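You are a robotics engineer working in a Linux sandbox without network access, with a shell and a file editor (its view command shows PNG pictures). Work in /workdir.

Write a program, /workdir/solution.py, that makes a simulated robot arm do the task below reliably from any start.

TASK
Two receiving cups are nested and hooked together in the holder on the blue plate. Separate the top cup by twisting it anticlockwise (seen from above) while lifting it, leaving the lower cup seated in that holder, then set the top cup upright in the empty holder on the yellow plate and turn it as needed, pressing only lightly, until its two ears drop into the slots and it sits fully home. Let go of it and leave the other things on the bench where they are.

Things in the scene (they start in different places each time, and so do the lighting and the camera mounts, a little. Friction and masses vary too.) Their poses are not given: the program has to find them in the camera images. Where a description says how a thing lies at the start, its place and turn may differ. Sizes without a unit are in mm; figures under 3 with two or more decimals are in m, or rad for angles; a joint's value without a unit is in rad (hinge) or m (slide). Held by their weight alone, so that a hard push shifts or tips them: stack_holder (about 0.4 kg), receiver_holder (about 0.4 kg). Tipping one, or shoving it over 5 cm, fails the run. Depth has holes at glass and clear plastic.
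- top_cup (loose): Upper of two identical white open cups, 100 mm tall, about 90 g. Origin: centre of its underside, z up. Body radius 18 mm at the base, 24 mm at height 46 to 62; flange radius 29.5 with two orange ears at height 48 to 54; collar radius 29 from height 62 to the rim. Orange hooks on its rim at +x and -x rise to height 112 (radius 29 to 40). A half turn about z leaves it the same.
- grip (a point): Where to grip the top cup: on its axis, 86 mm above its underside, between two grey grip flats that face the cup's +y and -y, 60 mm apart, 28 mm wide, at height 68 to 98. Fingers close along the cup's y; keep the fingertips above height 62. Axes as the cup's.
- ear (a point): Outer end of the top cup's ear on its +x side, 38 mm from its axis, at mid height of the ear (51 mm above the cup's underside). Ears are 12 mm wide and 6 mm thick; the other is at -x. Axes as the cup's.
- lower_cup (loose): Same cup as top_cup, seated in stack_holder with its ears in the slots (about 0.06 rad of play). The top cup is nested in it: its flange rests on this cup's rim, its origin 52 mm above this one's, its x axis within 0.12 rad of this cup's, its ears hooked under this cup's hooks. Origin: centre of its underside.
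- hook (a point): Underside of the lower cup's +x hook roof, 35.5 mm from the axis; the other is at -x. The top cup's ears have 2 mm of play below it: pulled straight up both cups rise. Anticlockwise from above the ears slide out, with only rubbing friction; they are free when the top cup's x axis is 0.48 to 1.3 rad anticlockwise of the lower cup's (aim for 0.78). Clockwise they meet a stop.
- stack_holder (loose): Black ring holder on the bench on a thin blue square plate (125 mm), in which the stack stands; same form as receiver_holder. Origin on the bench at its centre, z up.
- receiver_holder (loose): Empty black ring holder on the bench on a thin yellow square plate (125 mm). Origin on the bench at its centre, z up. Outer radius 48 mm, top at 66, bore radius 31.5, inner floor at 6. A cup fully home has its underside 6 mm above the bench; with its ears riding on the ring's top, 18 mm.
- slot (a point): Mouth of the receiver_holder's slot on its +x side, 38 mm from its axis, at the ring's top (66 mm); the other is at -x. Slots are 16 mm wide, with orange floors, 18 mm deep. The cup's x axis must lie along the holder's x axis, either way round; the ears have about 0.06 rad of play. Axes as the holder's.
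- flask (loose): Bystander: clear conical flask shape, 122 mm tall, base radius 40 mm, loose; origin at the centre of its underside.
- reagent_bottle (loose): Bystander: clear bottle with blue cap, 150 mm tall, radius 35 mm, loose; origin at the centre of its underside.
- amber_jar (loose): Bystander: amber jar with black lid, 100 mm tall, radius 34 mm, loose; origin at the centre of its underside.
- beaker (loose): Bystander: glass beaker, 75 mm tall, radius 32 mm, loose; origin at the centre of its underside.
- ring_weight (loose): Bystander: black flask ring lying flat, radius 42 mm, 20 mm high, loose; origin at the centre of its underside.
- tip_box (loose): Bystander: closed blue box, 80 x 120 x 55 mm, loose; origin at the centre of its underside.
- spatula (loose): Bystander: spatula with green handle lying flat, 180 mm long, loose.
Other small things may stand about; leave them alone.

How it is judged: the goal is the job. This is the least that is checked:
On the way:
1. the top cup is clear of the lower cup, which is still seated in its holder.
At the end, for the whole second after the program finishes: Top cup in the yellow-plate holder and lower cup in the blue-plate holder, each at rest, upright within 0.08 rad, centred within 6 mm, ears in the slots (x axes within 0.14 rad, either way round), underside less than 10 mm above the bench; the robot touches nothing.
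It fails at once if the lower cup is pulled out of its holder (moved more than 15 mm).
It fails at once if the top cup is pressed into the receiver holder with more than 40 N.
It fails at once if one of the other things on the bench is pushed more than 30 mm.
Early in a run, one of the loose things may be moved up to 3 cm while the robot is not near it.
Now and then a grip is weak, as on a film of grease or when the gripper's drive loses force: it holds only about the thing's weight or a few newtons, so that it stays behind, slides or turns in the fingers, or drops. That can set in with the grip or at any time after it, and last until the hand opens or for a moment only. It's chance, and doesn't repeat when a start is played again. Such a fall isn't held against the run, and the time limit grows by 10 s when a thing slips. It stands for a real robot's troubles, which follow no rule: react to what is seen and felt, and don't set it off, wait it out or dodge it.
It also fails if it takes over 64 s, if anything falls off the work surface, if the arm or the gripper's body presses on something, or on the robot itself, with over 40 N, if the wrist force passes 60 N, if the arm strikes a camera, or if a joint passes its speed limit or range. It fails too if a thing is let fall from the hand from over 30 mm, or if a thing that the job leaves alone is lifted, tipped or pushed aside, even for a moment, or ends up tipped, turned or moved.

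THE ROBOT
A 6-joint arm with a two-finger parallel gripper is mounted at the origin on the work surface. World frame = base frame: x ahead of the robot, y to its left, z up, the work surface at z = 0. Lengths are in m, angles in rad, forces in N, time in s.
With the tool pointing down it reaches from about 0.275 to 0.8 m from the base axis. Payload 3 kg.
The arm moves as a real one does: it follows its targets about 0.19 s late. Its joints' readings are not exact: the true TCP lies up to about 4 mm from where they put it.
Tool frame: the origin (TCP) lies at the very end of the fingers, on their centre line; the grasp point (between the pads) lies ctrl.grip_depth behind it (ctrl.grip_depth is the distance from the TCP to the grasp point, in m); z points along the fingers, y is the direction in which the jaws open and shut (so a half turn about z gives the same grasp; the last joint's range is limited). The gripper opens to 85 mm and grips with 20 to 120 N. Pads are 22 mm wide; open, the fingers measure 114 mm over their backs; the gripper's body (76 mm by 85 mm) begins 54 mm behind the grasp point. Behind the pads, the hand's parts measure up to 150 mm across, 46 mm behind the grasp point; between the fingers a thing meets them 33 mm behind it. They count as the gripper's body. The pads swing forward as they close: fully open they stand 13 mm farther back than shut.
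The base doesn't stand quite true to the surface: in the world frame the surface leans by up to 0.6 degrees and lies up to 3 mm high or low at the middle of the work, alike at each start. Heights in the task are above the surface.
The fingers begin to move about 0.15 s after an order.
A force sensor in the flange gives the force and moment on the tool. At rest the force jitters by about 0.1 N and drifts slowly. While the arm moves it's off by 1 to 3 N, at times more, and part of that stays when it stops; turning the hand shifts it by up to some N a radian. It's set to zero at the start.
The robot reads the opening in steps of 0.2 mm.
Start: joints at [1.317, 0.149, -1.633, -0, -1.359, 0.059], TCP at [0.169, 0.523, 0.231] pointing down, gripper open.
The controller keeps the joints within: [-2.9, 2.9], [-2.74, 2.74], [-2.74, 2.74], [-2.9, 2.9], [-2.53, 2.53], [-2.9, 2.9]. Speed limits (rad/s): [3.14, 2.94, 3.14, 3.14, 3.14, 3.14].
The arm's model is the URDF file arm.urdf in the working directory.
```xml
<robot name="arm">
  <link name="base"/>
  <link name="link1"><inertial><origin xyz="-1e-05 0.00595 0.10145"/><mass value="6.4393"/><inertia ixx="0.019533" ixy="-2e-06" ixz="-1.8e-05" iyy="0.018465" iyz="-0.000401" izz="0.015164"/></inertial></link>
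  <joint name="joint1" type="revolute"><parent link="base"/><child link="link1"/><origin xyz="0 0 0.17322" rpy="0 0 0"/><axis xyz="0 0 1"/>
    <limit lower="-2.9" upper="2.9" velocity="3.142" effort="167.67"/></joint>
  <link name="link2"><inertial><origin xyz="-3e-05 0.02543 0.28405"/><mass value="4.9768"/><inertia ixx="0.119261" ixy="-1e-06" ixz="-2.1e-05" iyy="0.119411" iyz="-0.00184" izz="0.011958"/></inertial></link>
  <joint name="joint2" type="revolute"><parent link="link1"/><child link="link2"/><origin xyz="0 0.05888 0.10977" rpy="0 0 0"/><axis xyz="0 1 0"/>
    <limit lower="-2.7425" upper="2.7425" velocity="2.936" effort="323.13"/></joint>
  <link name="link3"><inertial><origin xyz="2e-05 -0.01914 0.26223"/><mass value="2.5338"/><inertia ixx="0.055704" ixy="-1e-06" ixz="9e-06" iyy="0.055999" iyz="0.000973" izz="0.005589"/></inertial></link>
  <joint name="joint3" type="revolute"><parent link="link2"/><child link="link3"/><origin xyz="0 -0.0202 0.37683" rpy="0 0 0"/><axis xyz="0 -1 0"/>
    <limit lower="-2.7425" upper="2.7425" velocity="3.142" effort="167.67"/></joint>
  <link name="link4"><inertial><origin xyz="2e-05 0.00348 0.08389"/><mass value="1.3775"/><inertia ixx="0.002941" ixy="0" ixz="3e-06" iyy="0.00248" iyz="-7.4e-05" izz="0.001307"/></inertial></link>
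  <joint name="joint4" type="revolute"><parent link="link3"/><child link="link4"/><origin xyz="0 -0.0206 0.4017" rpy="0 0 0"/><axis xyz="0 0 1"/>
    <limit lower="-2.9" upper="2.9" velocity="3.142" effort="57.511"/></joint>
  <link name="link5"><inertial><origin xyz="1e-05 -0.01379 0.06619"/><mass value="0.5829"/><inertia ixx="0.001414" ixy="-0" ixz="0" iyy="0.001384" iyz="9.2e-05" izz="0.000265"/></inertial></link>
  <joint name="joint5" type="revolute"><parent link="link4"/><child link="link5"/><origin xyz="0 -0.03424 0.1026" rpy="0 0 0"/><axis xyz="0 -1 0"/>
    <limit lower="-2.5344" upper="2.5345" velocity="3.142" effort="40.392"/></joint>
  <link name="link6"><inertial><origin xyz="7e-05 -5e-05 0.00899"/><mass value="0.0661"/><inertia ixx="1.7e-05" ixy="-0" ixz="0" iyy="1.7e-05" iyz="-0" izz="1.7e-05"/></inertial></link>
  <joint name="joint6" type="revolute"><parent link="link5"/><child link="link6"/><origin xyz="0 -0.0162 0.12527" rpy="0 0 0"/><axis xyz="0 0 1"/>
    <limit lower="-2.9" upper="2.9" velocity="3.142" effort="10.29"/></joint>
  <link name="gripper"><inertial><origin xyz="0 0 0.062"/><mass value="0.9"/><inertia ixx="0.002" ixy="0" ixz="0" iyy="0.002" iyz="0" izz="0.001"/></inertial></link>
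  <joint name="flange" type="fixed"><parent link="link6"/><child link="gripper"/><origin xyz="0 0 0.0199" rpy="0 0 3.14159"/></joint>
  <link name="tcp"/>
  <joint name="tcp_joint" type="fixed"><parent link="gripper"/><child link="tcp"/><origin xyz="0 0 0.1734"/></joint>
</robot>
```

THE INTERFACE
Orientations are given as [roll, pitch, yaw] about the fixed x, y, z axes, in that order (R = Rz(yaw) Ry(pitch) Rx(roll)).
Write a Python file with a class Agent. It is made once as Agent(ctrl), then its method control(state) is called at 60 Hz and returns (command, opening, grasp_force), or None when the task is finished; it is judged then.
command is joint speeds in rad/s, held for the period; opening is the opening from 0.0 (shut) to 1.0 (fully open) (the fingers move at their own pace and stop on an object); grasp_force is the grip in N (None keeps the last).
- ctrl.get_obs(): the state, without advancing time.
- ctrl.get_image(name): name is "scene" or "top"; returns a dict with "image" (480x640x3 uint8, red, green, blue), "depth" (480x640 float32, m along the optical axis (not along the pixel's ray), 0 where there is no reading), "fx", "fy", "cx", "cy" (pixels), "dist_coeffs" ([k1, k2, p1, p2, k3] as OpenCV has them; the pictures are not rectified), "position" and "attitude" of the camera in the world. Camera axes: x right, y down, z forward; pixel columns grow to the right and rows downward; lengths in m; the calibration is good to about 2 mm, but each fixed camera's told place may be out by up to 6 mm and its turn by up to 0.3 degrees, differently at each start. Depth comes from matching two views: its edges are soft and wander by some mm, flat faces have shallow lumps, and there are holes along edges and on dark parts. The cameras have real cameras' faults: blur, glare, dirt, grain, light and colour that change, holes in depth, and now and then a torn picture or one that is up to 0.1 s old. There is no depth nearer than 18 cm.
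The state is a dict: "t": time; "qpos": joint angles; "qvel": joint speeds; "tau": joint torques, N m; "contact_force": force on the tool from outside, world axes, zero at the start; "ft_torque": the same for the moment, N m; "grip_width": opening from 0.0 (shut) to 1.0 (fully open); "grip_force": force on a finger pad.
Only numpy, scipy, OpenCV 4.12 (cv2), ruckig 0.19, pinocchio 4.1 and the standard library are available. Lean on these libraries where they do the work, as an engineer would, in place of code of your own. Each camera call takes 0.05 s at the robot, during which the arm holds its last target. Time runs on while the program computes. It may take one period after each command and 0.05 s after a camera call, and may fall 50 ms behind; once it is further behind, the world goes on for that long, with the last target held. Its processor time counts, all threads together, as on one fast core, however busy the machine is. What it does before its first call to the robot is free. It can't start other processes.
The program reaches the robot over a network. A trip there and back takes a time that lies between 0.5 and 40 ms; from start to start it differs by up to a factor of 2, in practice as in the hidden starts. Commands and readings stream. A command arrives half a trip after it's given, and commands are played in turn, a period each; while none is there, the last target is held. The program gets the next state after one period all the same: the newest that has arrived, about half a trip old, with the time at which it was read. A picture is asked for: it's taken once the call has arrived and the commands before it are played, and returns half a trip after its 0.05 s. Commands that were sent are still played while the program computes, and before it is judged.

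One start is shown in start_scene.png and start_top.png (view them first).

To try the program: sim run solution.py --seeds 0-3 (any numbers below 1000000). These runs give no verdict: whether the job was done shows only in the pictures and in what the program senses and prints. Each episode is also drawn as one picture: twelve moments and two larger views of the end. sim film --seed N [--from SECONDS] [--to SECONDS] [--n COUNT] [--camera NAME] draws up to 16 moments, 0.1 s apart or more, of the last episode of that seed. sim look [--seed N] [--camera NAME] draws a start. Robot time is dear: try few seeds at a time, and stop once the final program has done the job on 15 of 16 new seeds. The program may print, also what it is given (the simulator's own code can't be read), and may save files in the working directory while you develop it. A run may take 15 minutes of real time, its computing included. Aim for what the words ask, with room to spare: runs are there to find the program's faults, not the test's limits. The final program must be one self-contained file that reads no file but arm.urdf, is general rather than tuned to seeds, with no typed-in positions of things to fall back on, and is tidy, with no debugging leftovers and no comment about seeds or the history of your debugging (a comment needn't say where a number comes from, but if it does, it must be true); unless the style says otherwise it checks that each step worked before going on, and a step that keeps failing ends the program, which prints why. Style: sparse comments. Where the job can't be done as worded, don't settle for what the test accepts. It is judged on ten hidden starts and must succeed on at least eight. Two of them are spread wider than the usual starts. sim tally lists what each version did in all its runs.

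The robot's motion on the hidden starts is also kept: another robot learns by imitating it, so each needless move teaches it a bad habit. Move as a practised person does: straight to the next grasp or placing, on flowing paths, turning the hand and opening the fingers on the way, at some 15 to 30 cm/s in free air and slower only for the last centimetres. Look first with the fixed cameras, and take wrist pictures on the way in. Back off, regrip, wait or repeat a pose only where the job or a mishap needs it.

View /workdir/start_scene.png

View /workdir/start_top.png

```bash
cd /workdir; ls -la; sim --help; cat arm.urdf | head -50; nproc; python3 -V
```

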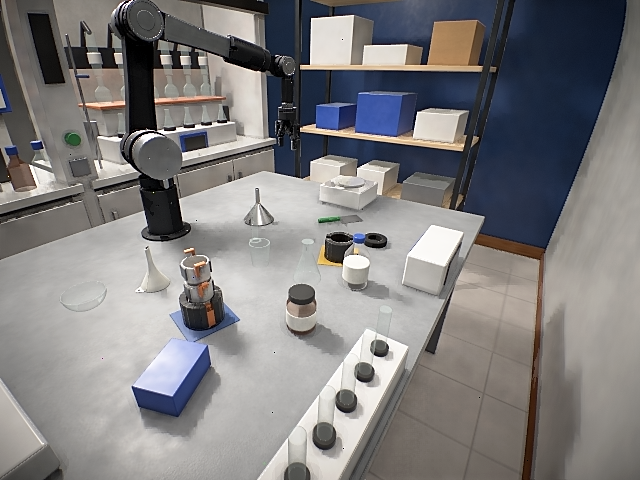

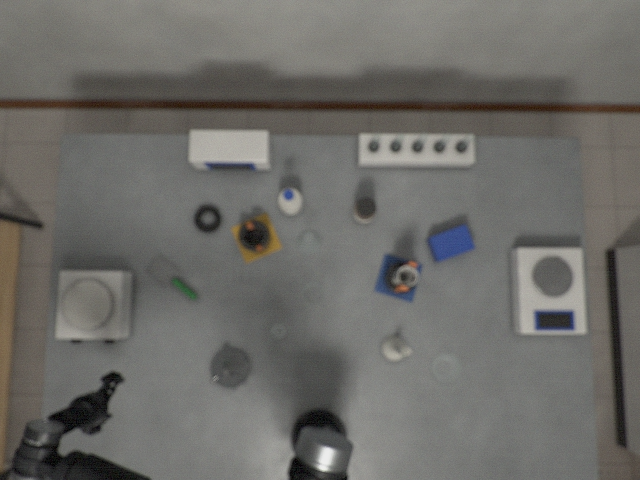

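```text
total 884
drwxr-xr-x  3 agent agent   4096 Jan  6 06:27 .
drwxr-xr-x 23 root  root    4096 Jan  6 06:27 ..
-rw-r--r--  1 agent agent   3056 Jan  1  1970 arm.urdf
drwxr-xr-x  2 agent agent   4096 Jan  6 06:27 pics
-rw-r--r--  1 agent agent 414771 Jan  1  1970 start_scene.png
-rw-r--r--  1 agent agent 467785 Jan  1  1970 start_top.png
usage: sim [-h] {run,look,film,tally} ...

positional arguments:
  {run,look,film,tally}

options:
  -h, --help            show this help message and exit
<robot name="arm">
  <link name="base"/>
  <link name="link1"><inertial><origin xyz="-1e-05 0.00595 0.10145"/><mass value="6.4393"/><inertia ixx="0.019533" ixy="-2e-06" ixz="-1.8e-05" iyy="0.018465" iyz="-0.000401" izz="0.015164"/></inertial></link>
  <joint name="joint1" type="revolute"><parent link="base"/><child link="link1"/><origin xyz="0 0 0.17322" rpy="0 0 0"/><axis xyz="0 0 1"/>
    <limit lower="-2.9" upper="2.9" velocity="3.142" effort="167.67"/></joint>
  <link name="link2"><inertial><origin xyz="-3e-05 0.02543 0.28405"/><mass value="4.9768"/><inertia ixx="0.119261" ixy="-1e-06" ixz="-2.1e-05" iyy="0.119411" iyz="-0.00184" izz="0.011958"/></inertial></link>
  <joint name="joint2" type="revolute"><parent link="link1"/><child link="link2"/><origin xyz="0 0.05888 0.10977" rpy="0 0 0"/><axis xyz="0 1 0"/>
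    <limit lower="-2.7425" upper="2.7425" velocity="2.936" effort="323.13"/></joint>
  <link name="link3"><inertial><origin xyz="2e-05 -0.01914 0.26223"/><mass value="2.5338"/><inertia ixx="0.055704" ixy="-1e-06" ixz="9e-06" iyy="0.055999" iyz="0.000973" izz="0.005589"/></inertial></link>
  <joint name="joint3" type="revolute"><parent link="link2"/><child link="link3"/><origin xyz="0 -0.0202 0.37683" rpy="0 0 0"/><axis xyz="0 -1 0"/>
    <limit lower="-2.7425" upper="2.7425" velocity="3.142" effort="167.67"/></joint>
  <link name="link4"><inertial><origin xyz="2e-05 0.00348 0.08389"/><mass value="1.3775"/><inertia ixx="0.002941" ixy="0" ixz="3e-06" iyy="0.00248" iyz="-7.4e-05" izz="0.001307"/></inertial></link>
  <joint name="joint4" type="revolute"><parent link="link3"/><child link="link4"/><origin xyz="0 -0.0206 0.4017" rpy="0 0 0"/><axis xyz="0 0 1"/>
    <limit lower="-2.9" upper="2.9" velocity="3.142" effort="57.511"/></joint>
  <link name="link5"><inertial><origin xyz="1e-05 -0.01379 0.06619"/><mass value="0.5829"/><inertia ixx="0.001414" ixy="-0" ixz="0" iyy="0.001384" iyz="9.2e-05" izz="0.000265"/></inertial></link>
  <joint name="joint5" type="revolute"><parent link="link4"/><child link="link5"/><origin xyz="0 -0.03424 0.1026" rpy="0 0 0"/><axis xyz="0 -1 0"/>
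    <limit lower="-2.5344" upper="2.5345" velocity="3.142" effort="40.392"/></joint>
  <link name="link6"><inertial><origin xyz="7e-05 -5e-05 0.00899"/><mass value="0.0661"/><inertia ixx="1.7e-05" ixy="-0" ixz="0" iyy="1.7e-05" iyz="-0" izz="1.7e-05"/></inertial></link>
  <joint name="joint6" type="revolute"><parent link="link5"/><child link="link6"/><origin xyz="0 -0.0162 0.12527" rpy="0 0 0"/><axis xyz="0 0 1"/>
    <limit lower="-2.9" upper="2.9" velocity="3.142" effort="10.29"/></joint>
  <link name="gripper"><inertial><origin xyz="0 0 0.062"/><mass value="0.9"/><inertia ixx="0.002" ixy="0" ixz="0" iyy="0.002" iyz="0" izz="0.001"/></inertial></link>
  <joint name="flange" type="fixed"><parent link="link6"/><child link="gripper"/><origin xyz="0 0 0.0199" rpy="0 0 3.14159"/></joint>
  <link name="tcp"/>
  <joint name="tcp_joint" type="fixed"><parent link="gripper"/><child link="tcp"/><origin xyz="0 0 0.1734"/></joint>
</robot>4
Python 3.13.15
```

```bash
cd /workdir; for c in run look film tally; do sim $c --help; done; ls pics; python3 -c "import cv2,ruckig,pinocchio,scipy;print('ok')"; python3 -c "import matplotlib"
```

```text
usage: sim run [-h] [--seeds SEEDS] [--film] program

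positional arguments:
  program

options:
  -h, --help     show this help message and exit
  --seeds SEEDS
  --film
usage: sim look [-h] [--seed SEED] [--camera CAMERA]

options:
  -h, --help       show this help message and exit
  --seed SEED
  --camera CAMERA
usage: sim film [-h] [--seed SEED] [--from START] [--to STOP] [--n N]
                [--camera CAMERA]

options:
  -h, --help       show this help message and exit
  --seed SEED
  --from START
  --to STOP
  --n N
  --camera CAMERA
usage: sim tally [-h] [program]

positional arguments:
  program

options:
  -h, --help  show this help message and exit
ok
Traceback (most recent call last):
  File "<string>", line 1, in <module>
    import matplotlib
ModuleNotFoundError: No module named 'matplotlib'
```

```bash
cd /workdir; mkdir -p data dev; cat > dev/snap.py <<'E'
import numpy as np, pickle, glob
class Agent:
    def __init__(s, ctrl):
        s.c=ctrl
    def control(s, st):
        fr=[]
        for i in range(3):
            for n in ("top","scene"):
                d=s.c.get_image(n); d['name']=n; fr.append(d)
        k=len(glob.glob('/workdir/data/snap_*.pkl'))
        pickle.dump(dict(fr=fr,st=st),open('/workdir/data/snap_%02d.pkl'%k,'wb'))
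        print(k, s.c.grip_depth, st, [a for a in dir(s.c) if a[0]!='_'])
        for d in fr[:2]: print({k:v for k,v in d.items() if k not in('image','depth')})
        return None
E
time sim run dev/snap.py --seeds 0-0; ls data pics
```

```text
seed 0: ran (1.6 s)
  peaks (forces smoothed over 0.04 s; joint_speed as a share of its limit): {'wrist_N': 0.03, 'joint_speed': 0.0}
  printed:
    0 0.0187 {'t': 0.0, 'qpos': array([ 1.31688149e+00,  1.49603369e-01, -1.63351624e+00,  8.28903739e-05,
           -1.35949480e+00,  5.88647709e-02]), 'qvel': array([ 0.00064261, -0.00044238, -0.00037452, -0.00051163, -0.00268927,
            0.00026   ]), 'tau': array([ 1.23951781e-01, -3.49108290e+01,  2.00728718e+01, -6.81849979e-01,
           -3.47042371e-02,  3.55472862e-03]), 'contact_force': array([0., 0., 0.]), 'ft_torque': array([-3.58394091e-05, -5.04271936e-04,  3.05039338e-04]), 'grip_force': 0.0, 'grip_width': 1.0006440281030444} ['MotionError', 'get_image', 'get_obs', 'grip_depth']
    {'fx': 463.7066666666666, 'fy': 463.8733333333333, 'cx': 321.42, 'cy': 239.59333333333333, 'dist_coeffs': array([ 8.700e-03, -5.664e-02, -3.500e-04,  8.000e-05,  3.764e-02]), 'position': array([ 0.41007503, -0.02328549,  1.44512096]), 'attitude': array([-3.0030229 ,  0.00674575, -1.5781109 ]), 'name': 'top'}
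    {'fx': 324.32, 'fy': 322.99, 'cx': 300.79, 'cy': 246.64, 'dist_coeffs': array([ 0.023, -0.038,  0.   ,  0.   ,  0.   ]), 'position': array([ 0.97990239, -0.6334218 ,  0.53056212]), 'attitude': array([-2.09472474, -0.00989214,  0.56392745]), 'name': 'scene'}
1 run
data:
snap_00.pkl

pics:

real	0m11.527s
user	0m0.021s
sys	0m0.017s
```

```bash
cd /workdir; sed -i '/print(/d;/for d in fr\[:2\]/d' dev/snap.py; for i in $(seq 1 15); do sim run dev/snap.py --seeds $i-$i | head -1; done; ls data pics
```

```text
seed 1: ran (1.61 s)
seed 2: ran (1.61 s)
seed 3: ran (1.61 s)
seed 4: ran (1.61 s)
seed 5: ran (1.61 s)
seed 6: ran (1.61 s)
seed 7: ran (1.61 s)
seed 8: ran (1.61 s)
seed 9: ran (1.61 s)
seed 10: ran (1.61 s)
seed 11: ran (1.61 s)
seed 12: ran (1.61 s)
seed 13: ran (1.6 s)
seed 14: ran (1.61 s)
seed 15: ran (1.61 s)
data:
snap_00.pkl
snap_01.pkl
snap_02.pkl
snap_03.pkl
snap_04.pkl
snap_05.pkl
snap_06.pkl
snap_07.pkl
snap_08.pkl
snap_09.pkl
snap_10.pkl
snap_11.pkl
snap_12.pkl
snap_13.pkl
snap_14.pkl
snap_15.pkl

pics:
```

```bash
cd /workdir; cat > dev/mont.py <<'E'
import pickle,cv2,numpy as np
S=[pickle.load(open('data/snap_%02d.pkl'%k,'rb')) for k in range(16)]
for j,n in enumerate(('top','scene')):
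    ims=[s['fr'][j]['image'][:,:,::-1] for s in S]
    if n=='top': ims=[i[100:420,100:560] for i in ims]
    else: ims=[i[130:450,60:520] for i in ims]
    cv2.imwrite('pics/m_%s.png'%n,np.vstack([np.hstack(ims[r*4:r*4+4]) for r in range(4)]))
for s in S: print(s['fr'][0]['position'].round(3),s['fr'][0]['attitude'].round(3),s['fr'][1]['position'].round(3),s['fr'][1]['attitude'].round(3),s['st']['qpos'].round(2))
E
python3 dev/mont.py
```

View /workdir/pics/m_top.png

View /workdir/pics/m_scene.png

```text
[ 0.41  -0.023  1.445] [-3.003  0.007 -1.578] [ 0.98  -0.633  0.531] [-2.095 -0.01   0.564] [ 1.32  0.15 -1.63  0.   -1.36  0.06]
[ 0.392 -0.013  1.466] [-2.996  0.012 -1.591] [ 0.983 -0.655  0.492] [-2.045 -0.017  0.551] [ 1.32  0.15 -1.63  0.   -1.36  0.06]
[0.404 0.004 1.472] [-2.999 -0.015 -1.556] [ 0.999 -0.627  0.516] [-2.092  0.013  0.573] [ 1.32  0.15 -1.63  0.   -1.36  0.06]
[ 0.417 -0.013  1.473] [-3.025  0.013 -1.547] [ 0.999 -0.643  0.518] [-2.09  -0.004  0.573] [ 1.32  0.15 -1.63  0.   -1.36  0.06]
[ 0.394 -0.026  1.469] [-2.993  0.02  -1.559] [ 0.996 -0.618  0.517] [-2.064e+00  2.000e-03  5.890e-01] [ 1.32  0.15 -1.63  0.   -1.36  0.06]
[ 4.020e-01 -1.000e-03  1.457e+00] [-3.007 -0.006 -1.587] [ 0.986 -0.646  0.516] [-2.07  -0.026  0.554] [ 1.32  0.15 -1.63  0.   -1.36  0.06]
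[ 0.43  -0.027  1.46 ] [-3.016  0.005 -1.558] [ 0.982 -0.639  0.523] [-2.076 -0.013  0.557] [ 1.32  0.15 -1.63  0.   -1.36  0.06]
[ 0.389 -0.022  1.45 ] [-2.991  0.018 -1.541] [ 0.974 -0.65   0.491] [-2.059  0.018  0.529] [ 1.32  0.15 -1.63  0.   -1.36  0.06]
[ 0.424 -0.004  1.462] [-3.017 -0.016 -1.548] [ 1.013 -0.634  0.491] [-2.039  0.003  0.606] [ 1.32  0.15 -1.63  0.   -1.36  0.06]
[ 0.403 -0.014  1.471] [-2.995  0.008 -1.598] [ 0.988 -0.626  0.503] [-2.046 -0.014  0.553] [ 1.32  0.15 -1.63  0.   -1.36  0.06]
[ 0.429 -0.023  1.477] [-3.037e+00  1.000e-03 -1.547e+00] [ 0.983 -0.628  0.515] [-2.091 -0.013  0.537] [ 1.32  0.15 -1.63  0.   -1.36  0.06]
[ 0.399 -0.021  1.477] [-3.003  0.02  -1.577] [ 0.975 -0.617  0.516] [-2.091 -0.008  0.586] [ 1.32  0.15 -1.63  0.   -1.36  0.06]
[ 0.412 -0.006  1.46 ] [-3.007 -0.004 -1.567] [ 0.986 -0.628  0.526] [-2.092 -0.026  0.58 ] [ 1.32  0.15 -1.63  0.   -1.36  0.06]
[ 0.427 -0.016  1.473] [-3.02   0.011 -1.581] [ 1.004 -0.632  0.52 ] [-2.067  0.003  0.595] [ 1.32  0.15 -1.63  0.   -1.36  0.06]
[ 0.424 -0.013  1.464] [-3.031e+00 -1.000e-03 -1.548e+00] [ 0.999 -0.644  0.51 ] [-2.065 -0.03   0.564] [ 1.32  0.15 -1.63  0.   -1.36  0.06]
[ 0.4   -0.009  1.472] [-3.009  0.012 -1.554] [ 0.982 -0.658  0.502] [-2.048 -0.034  0.543] [ 1.32  0.15 -1.63  0.   -1.36  0.06]
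```

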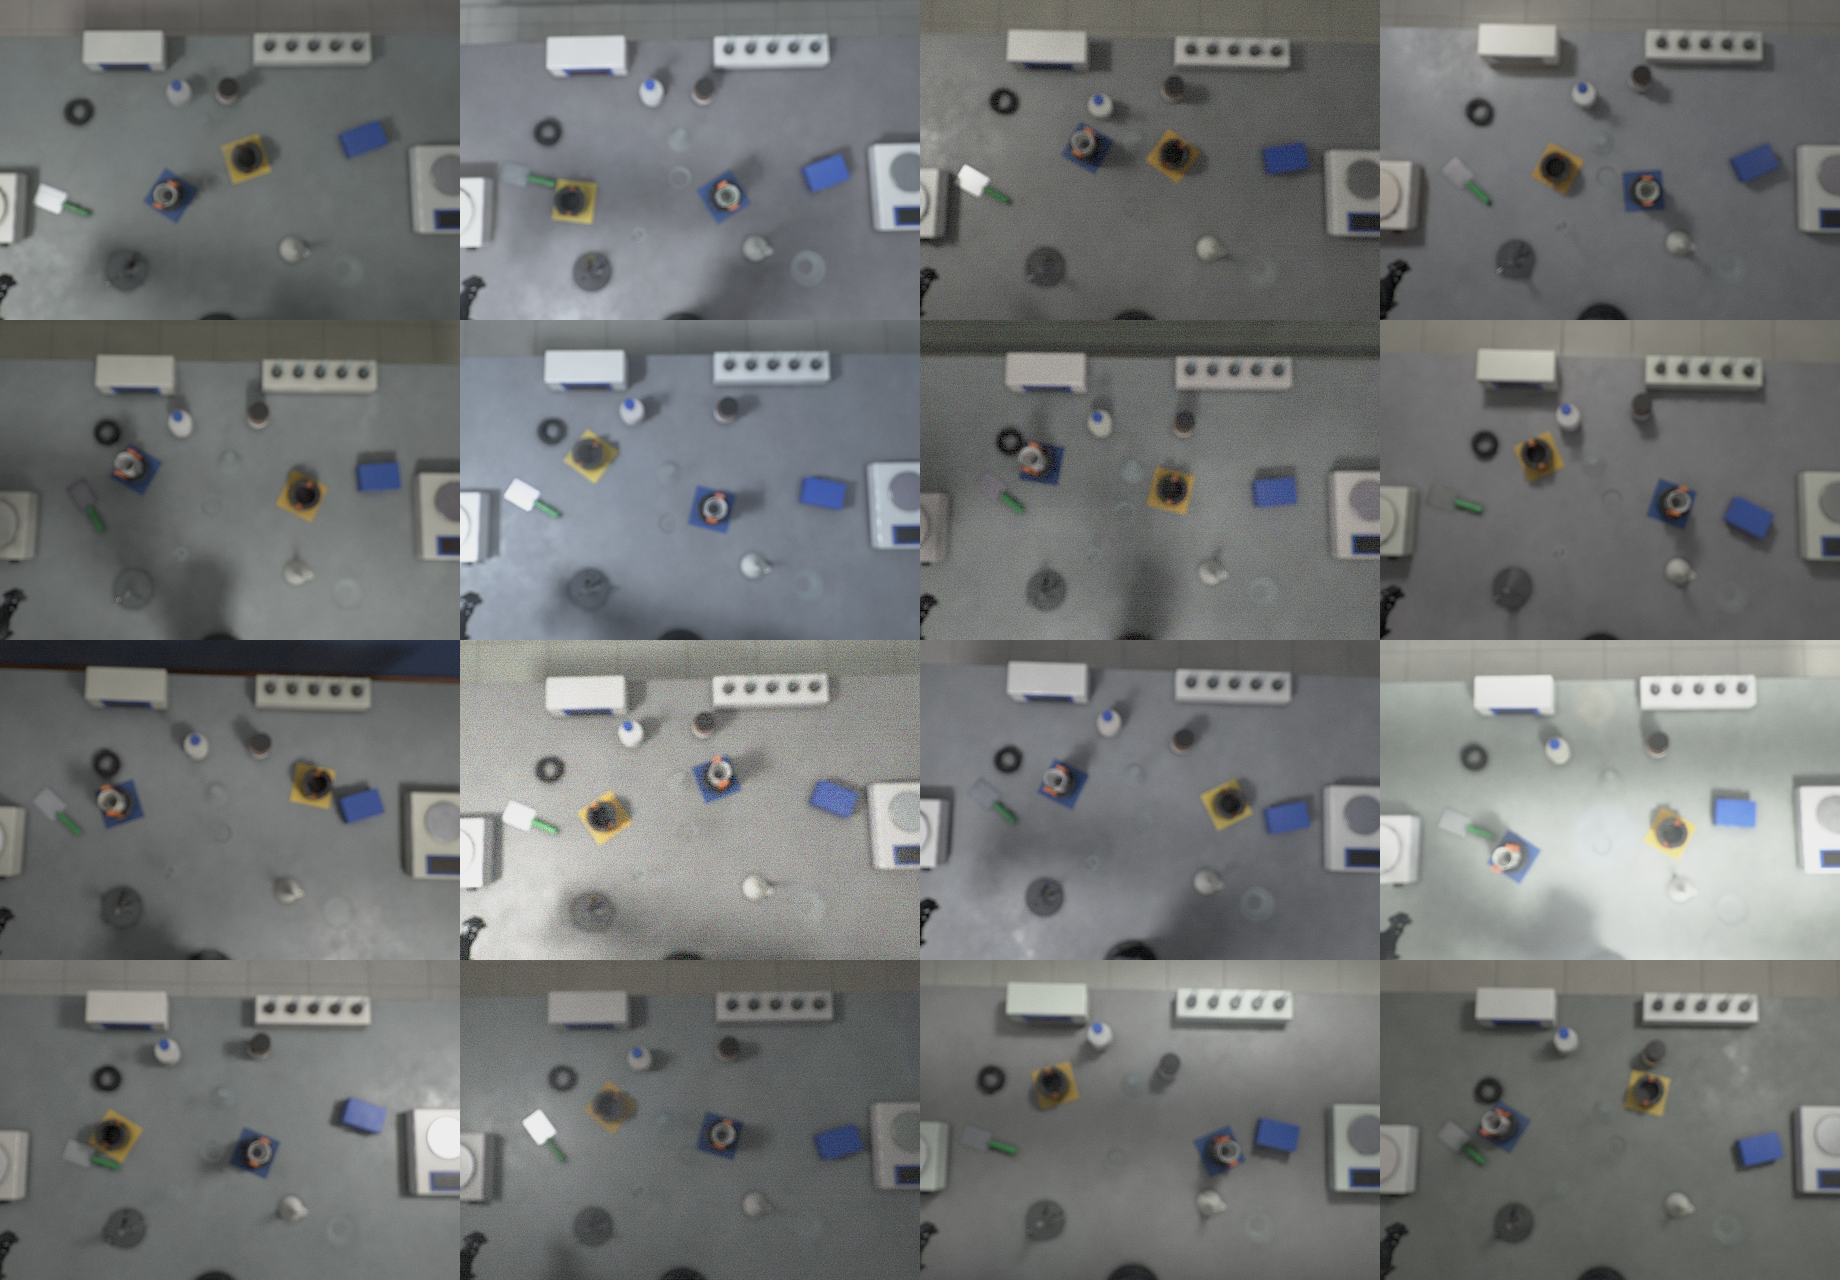

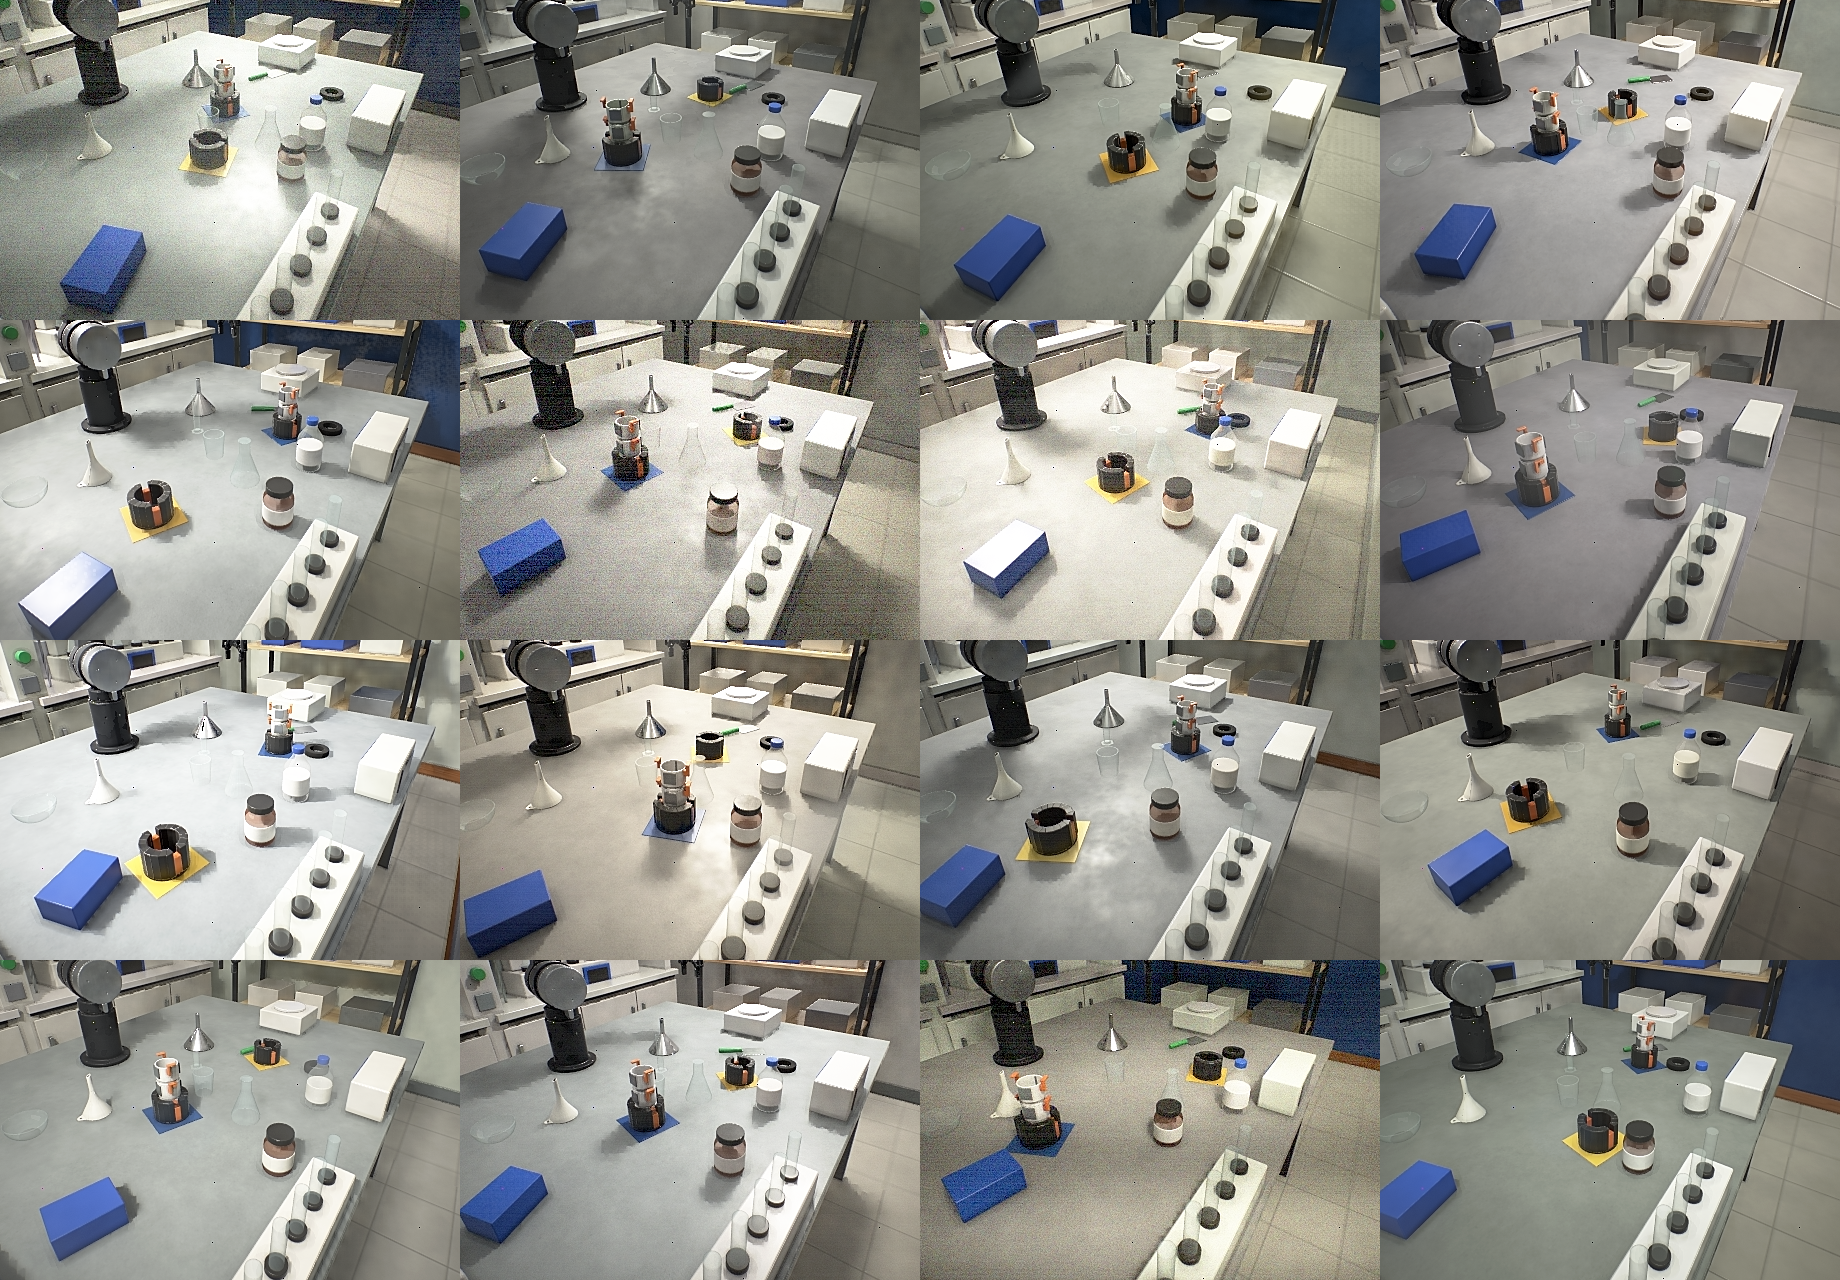

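```bash
cd /workdir; cat > dev/zoom.py <<'E'
import pickle,cv2,numpy as np
S=[pickle.load(open('data/snap_%02d.pkl'%k,'rb')) for k in range(16)]
def crop(k,j,x,y,r=55):
    f=S[k]['fr'][j]
    im=np.mean([S[k]['fr'][j+2*i]['image'] for i in range(3)],0).astype(np.uint8)[y-r:y+r,x-r:x+r,::-1]
    d=f['depth'][y-r:y+r,x-r:x+r]
    m=np.median(d[d>0]); dd=cv2.applyColorMap(np.clip((d-m)/0.3*255+128,0,255).astype(np.uint8),cv2.COLORMAP_TURBO); dd[d==0]=0
    return np.vstack([cv2.resize(a,(440,440),interpolation=cv2.INTER_CUBIC if a is im else 0) for a in (im,dd)])
a=np.hstack([crop(14,1,170,280),crop(9,1,275,290),crop(8,1,225,345),crop(7,1,212,280)])
b=np.hstack([crop(14,0,400,290,35),crop(9,0,358,235,35),crop(8,0,412,245,35),crop(8,1,340,220,35)])
cv2.imwrite('pics/z.png',np.vstack([a,b]))
E
python3 dev/zoom.py
```

View /workdir/pics/z.png

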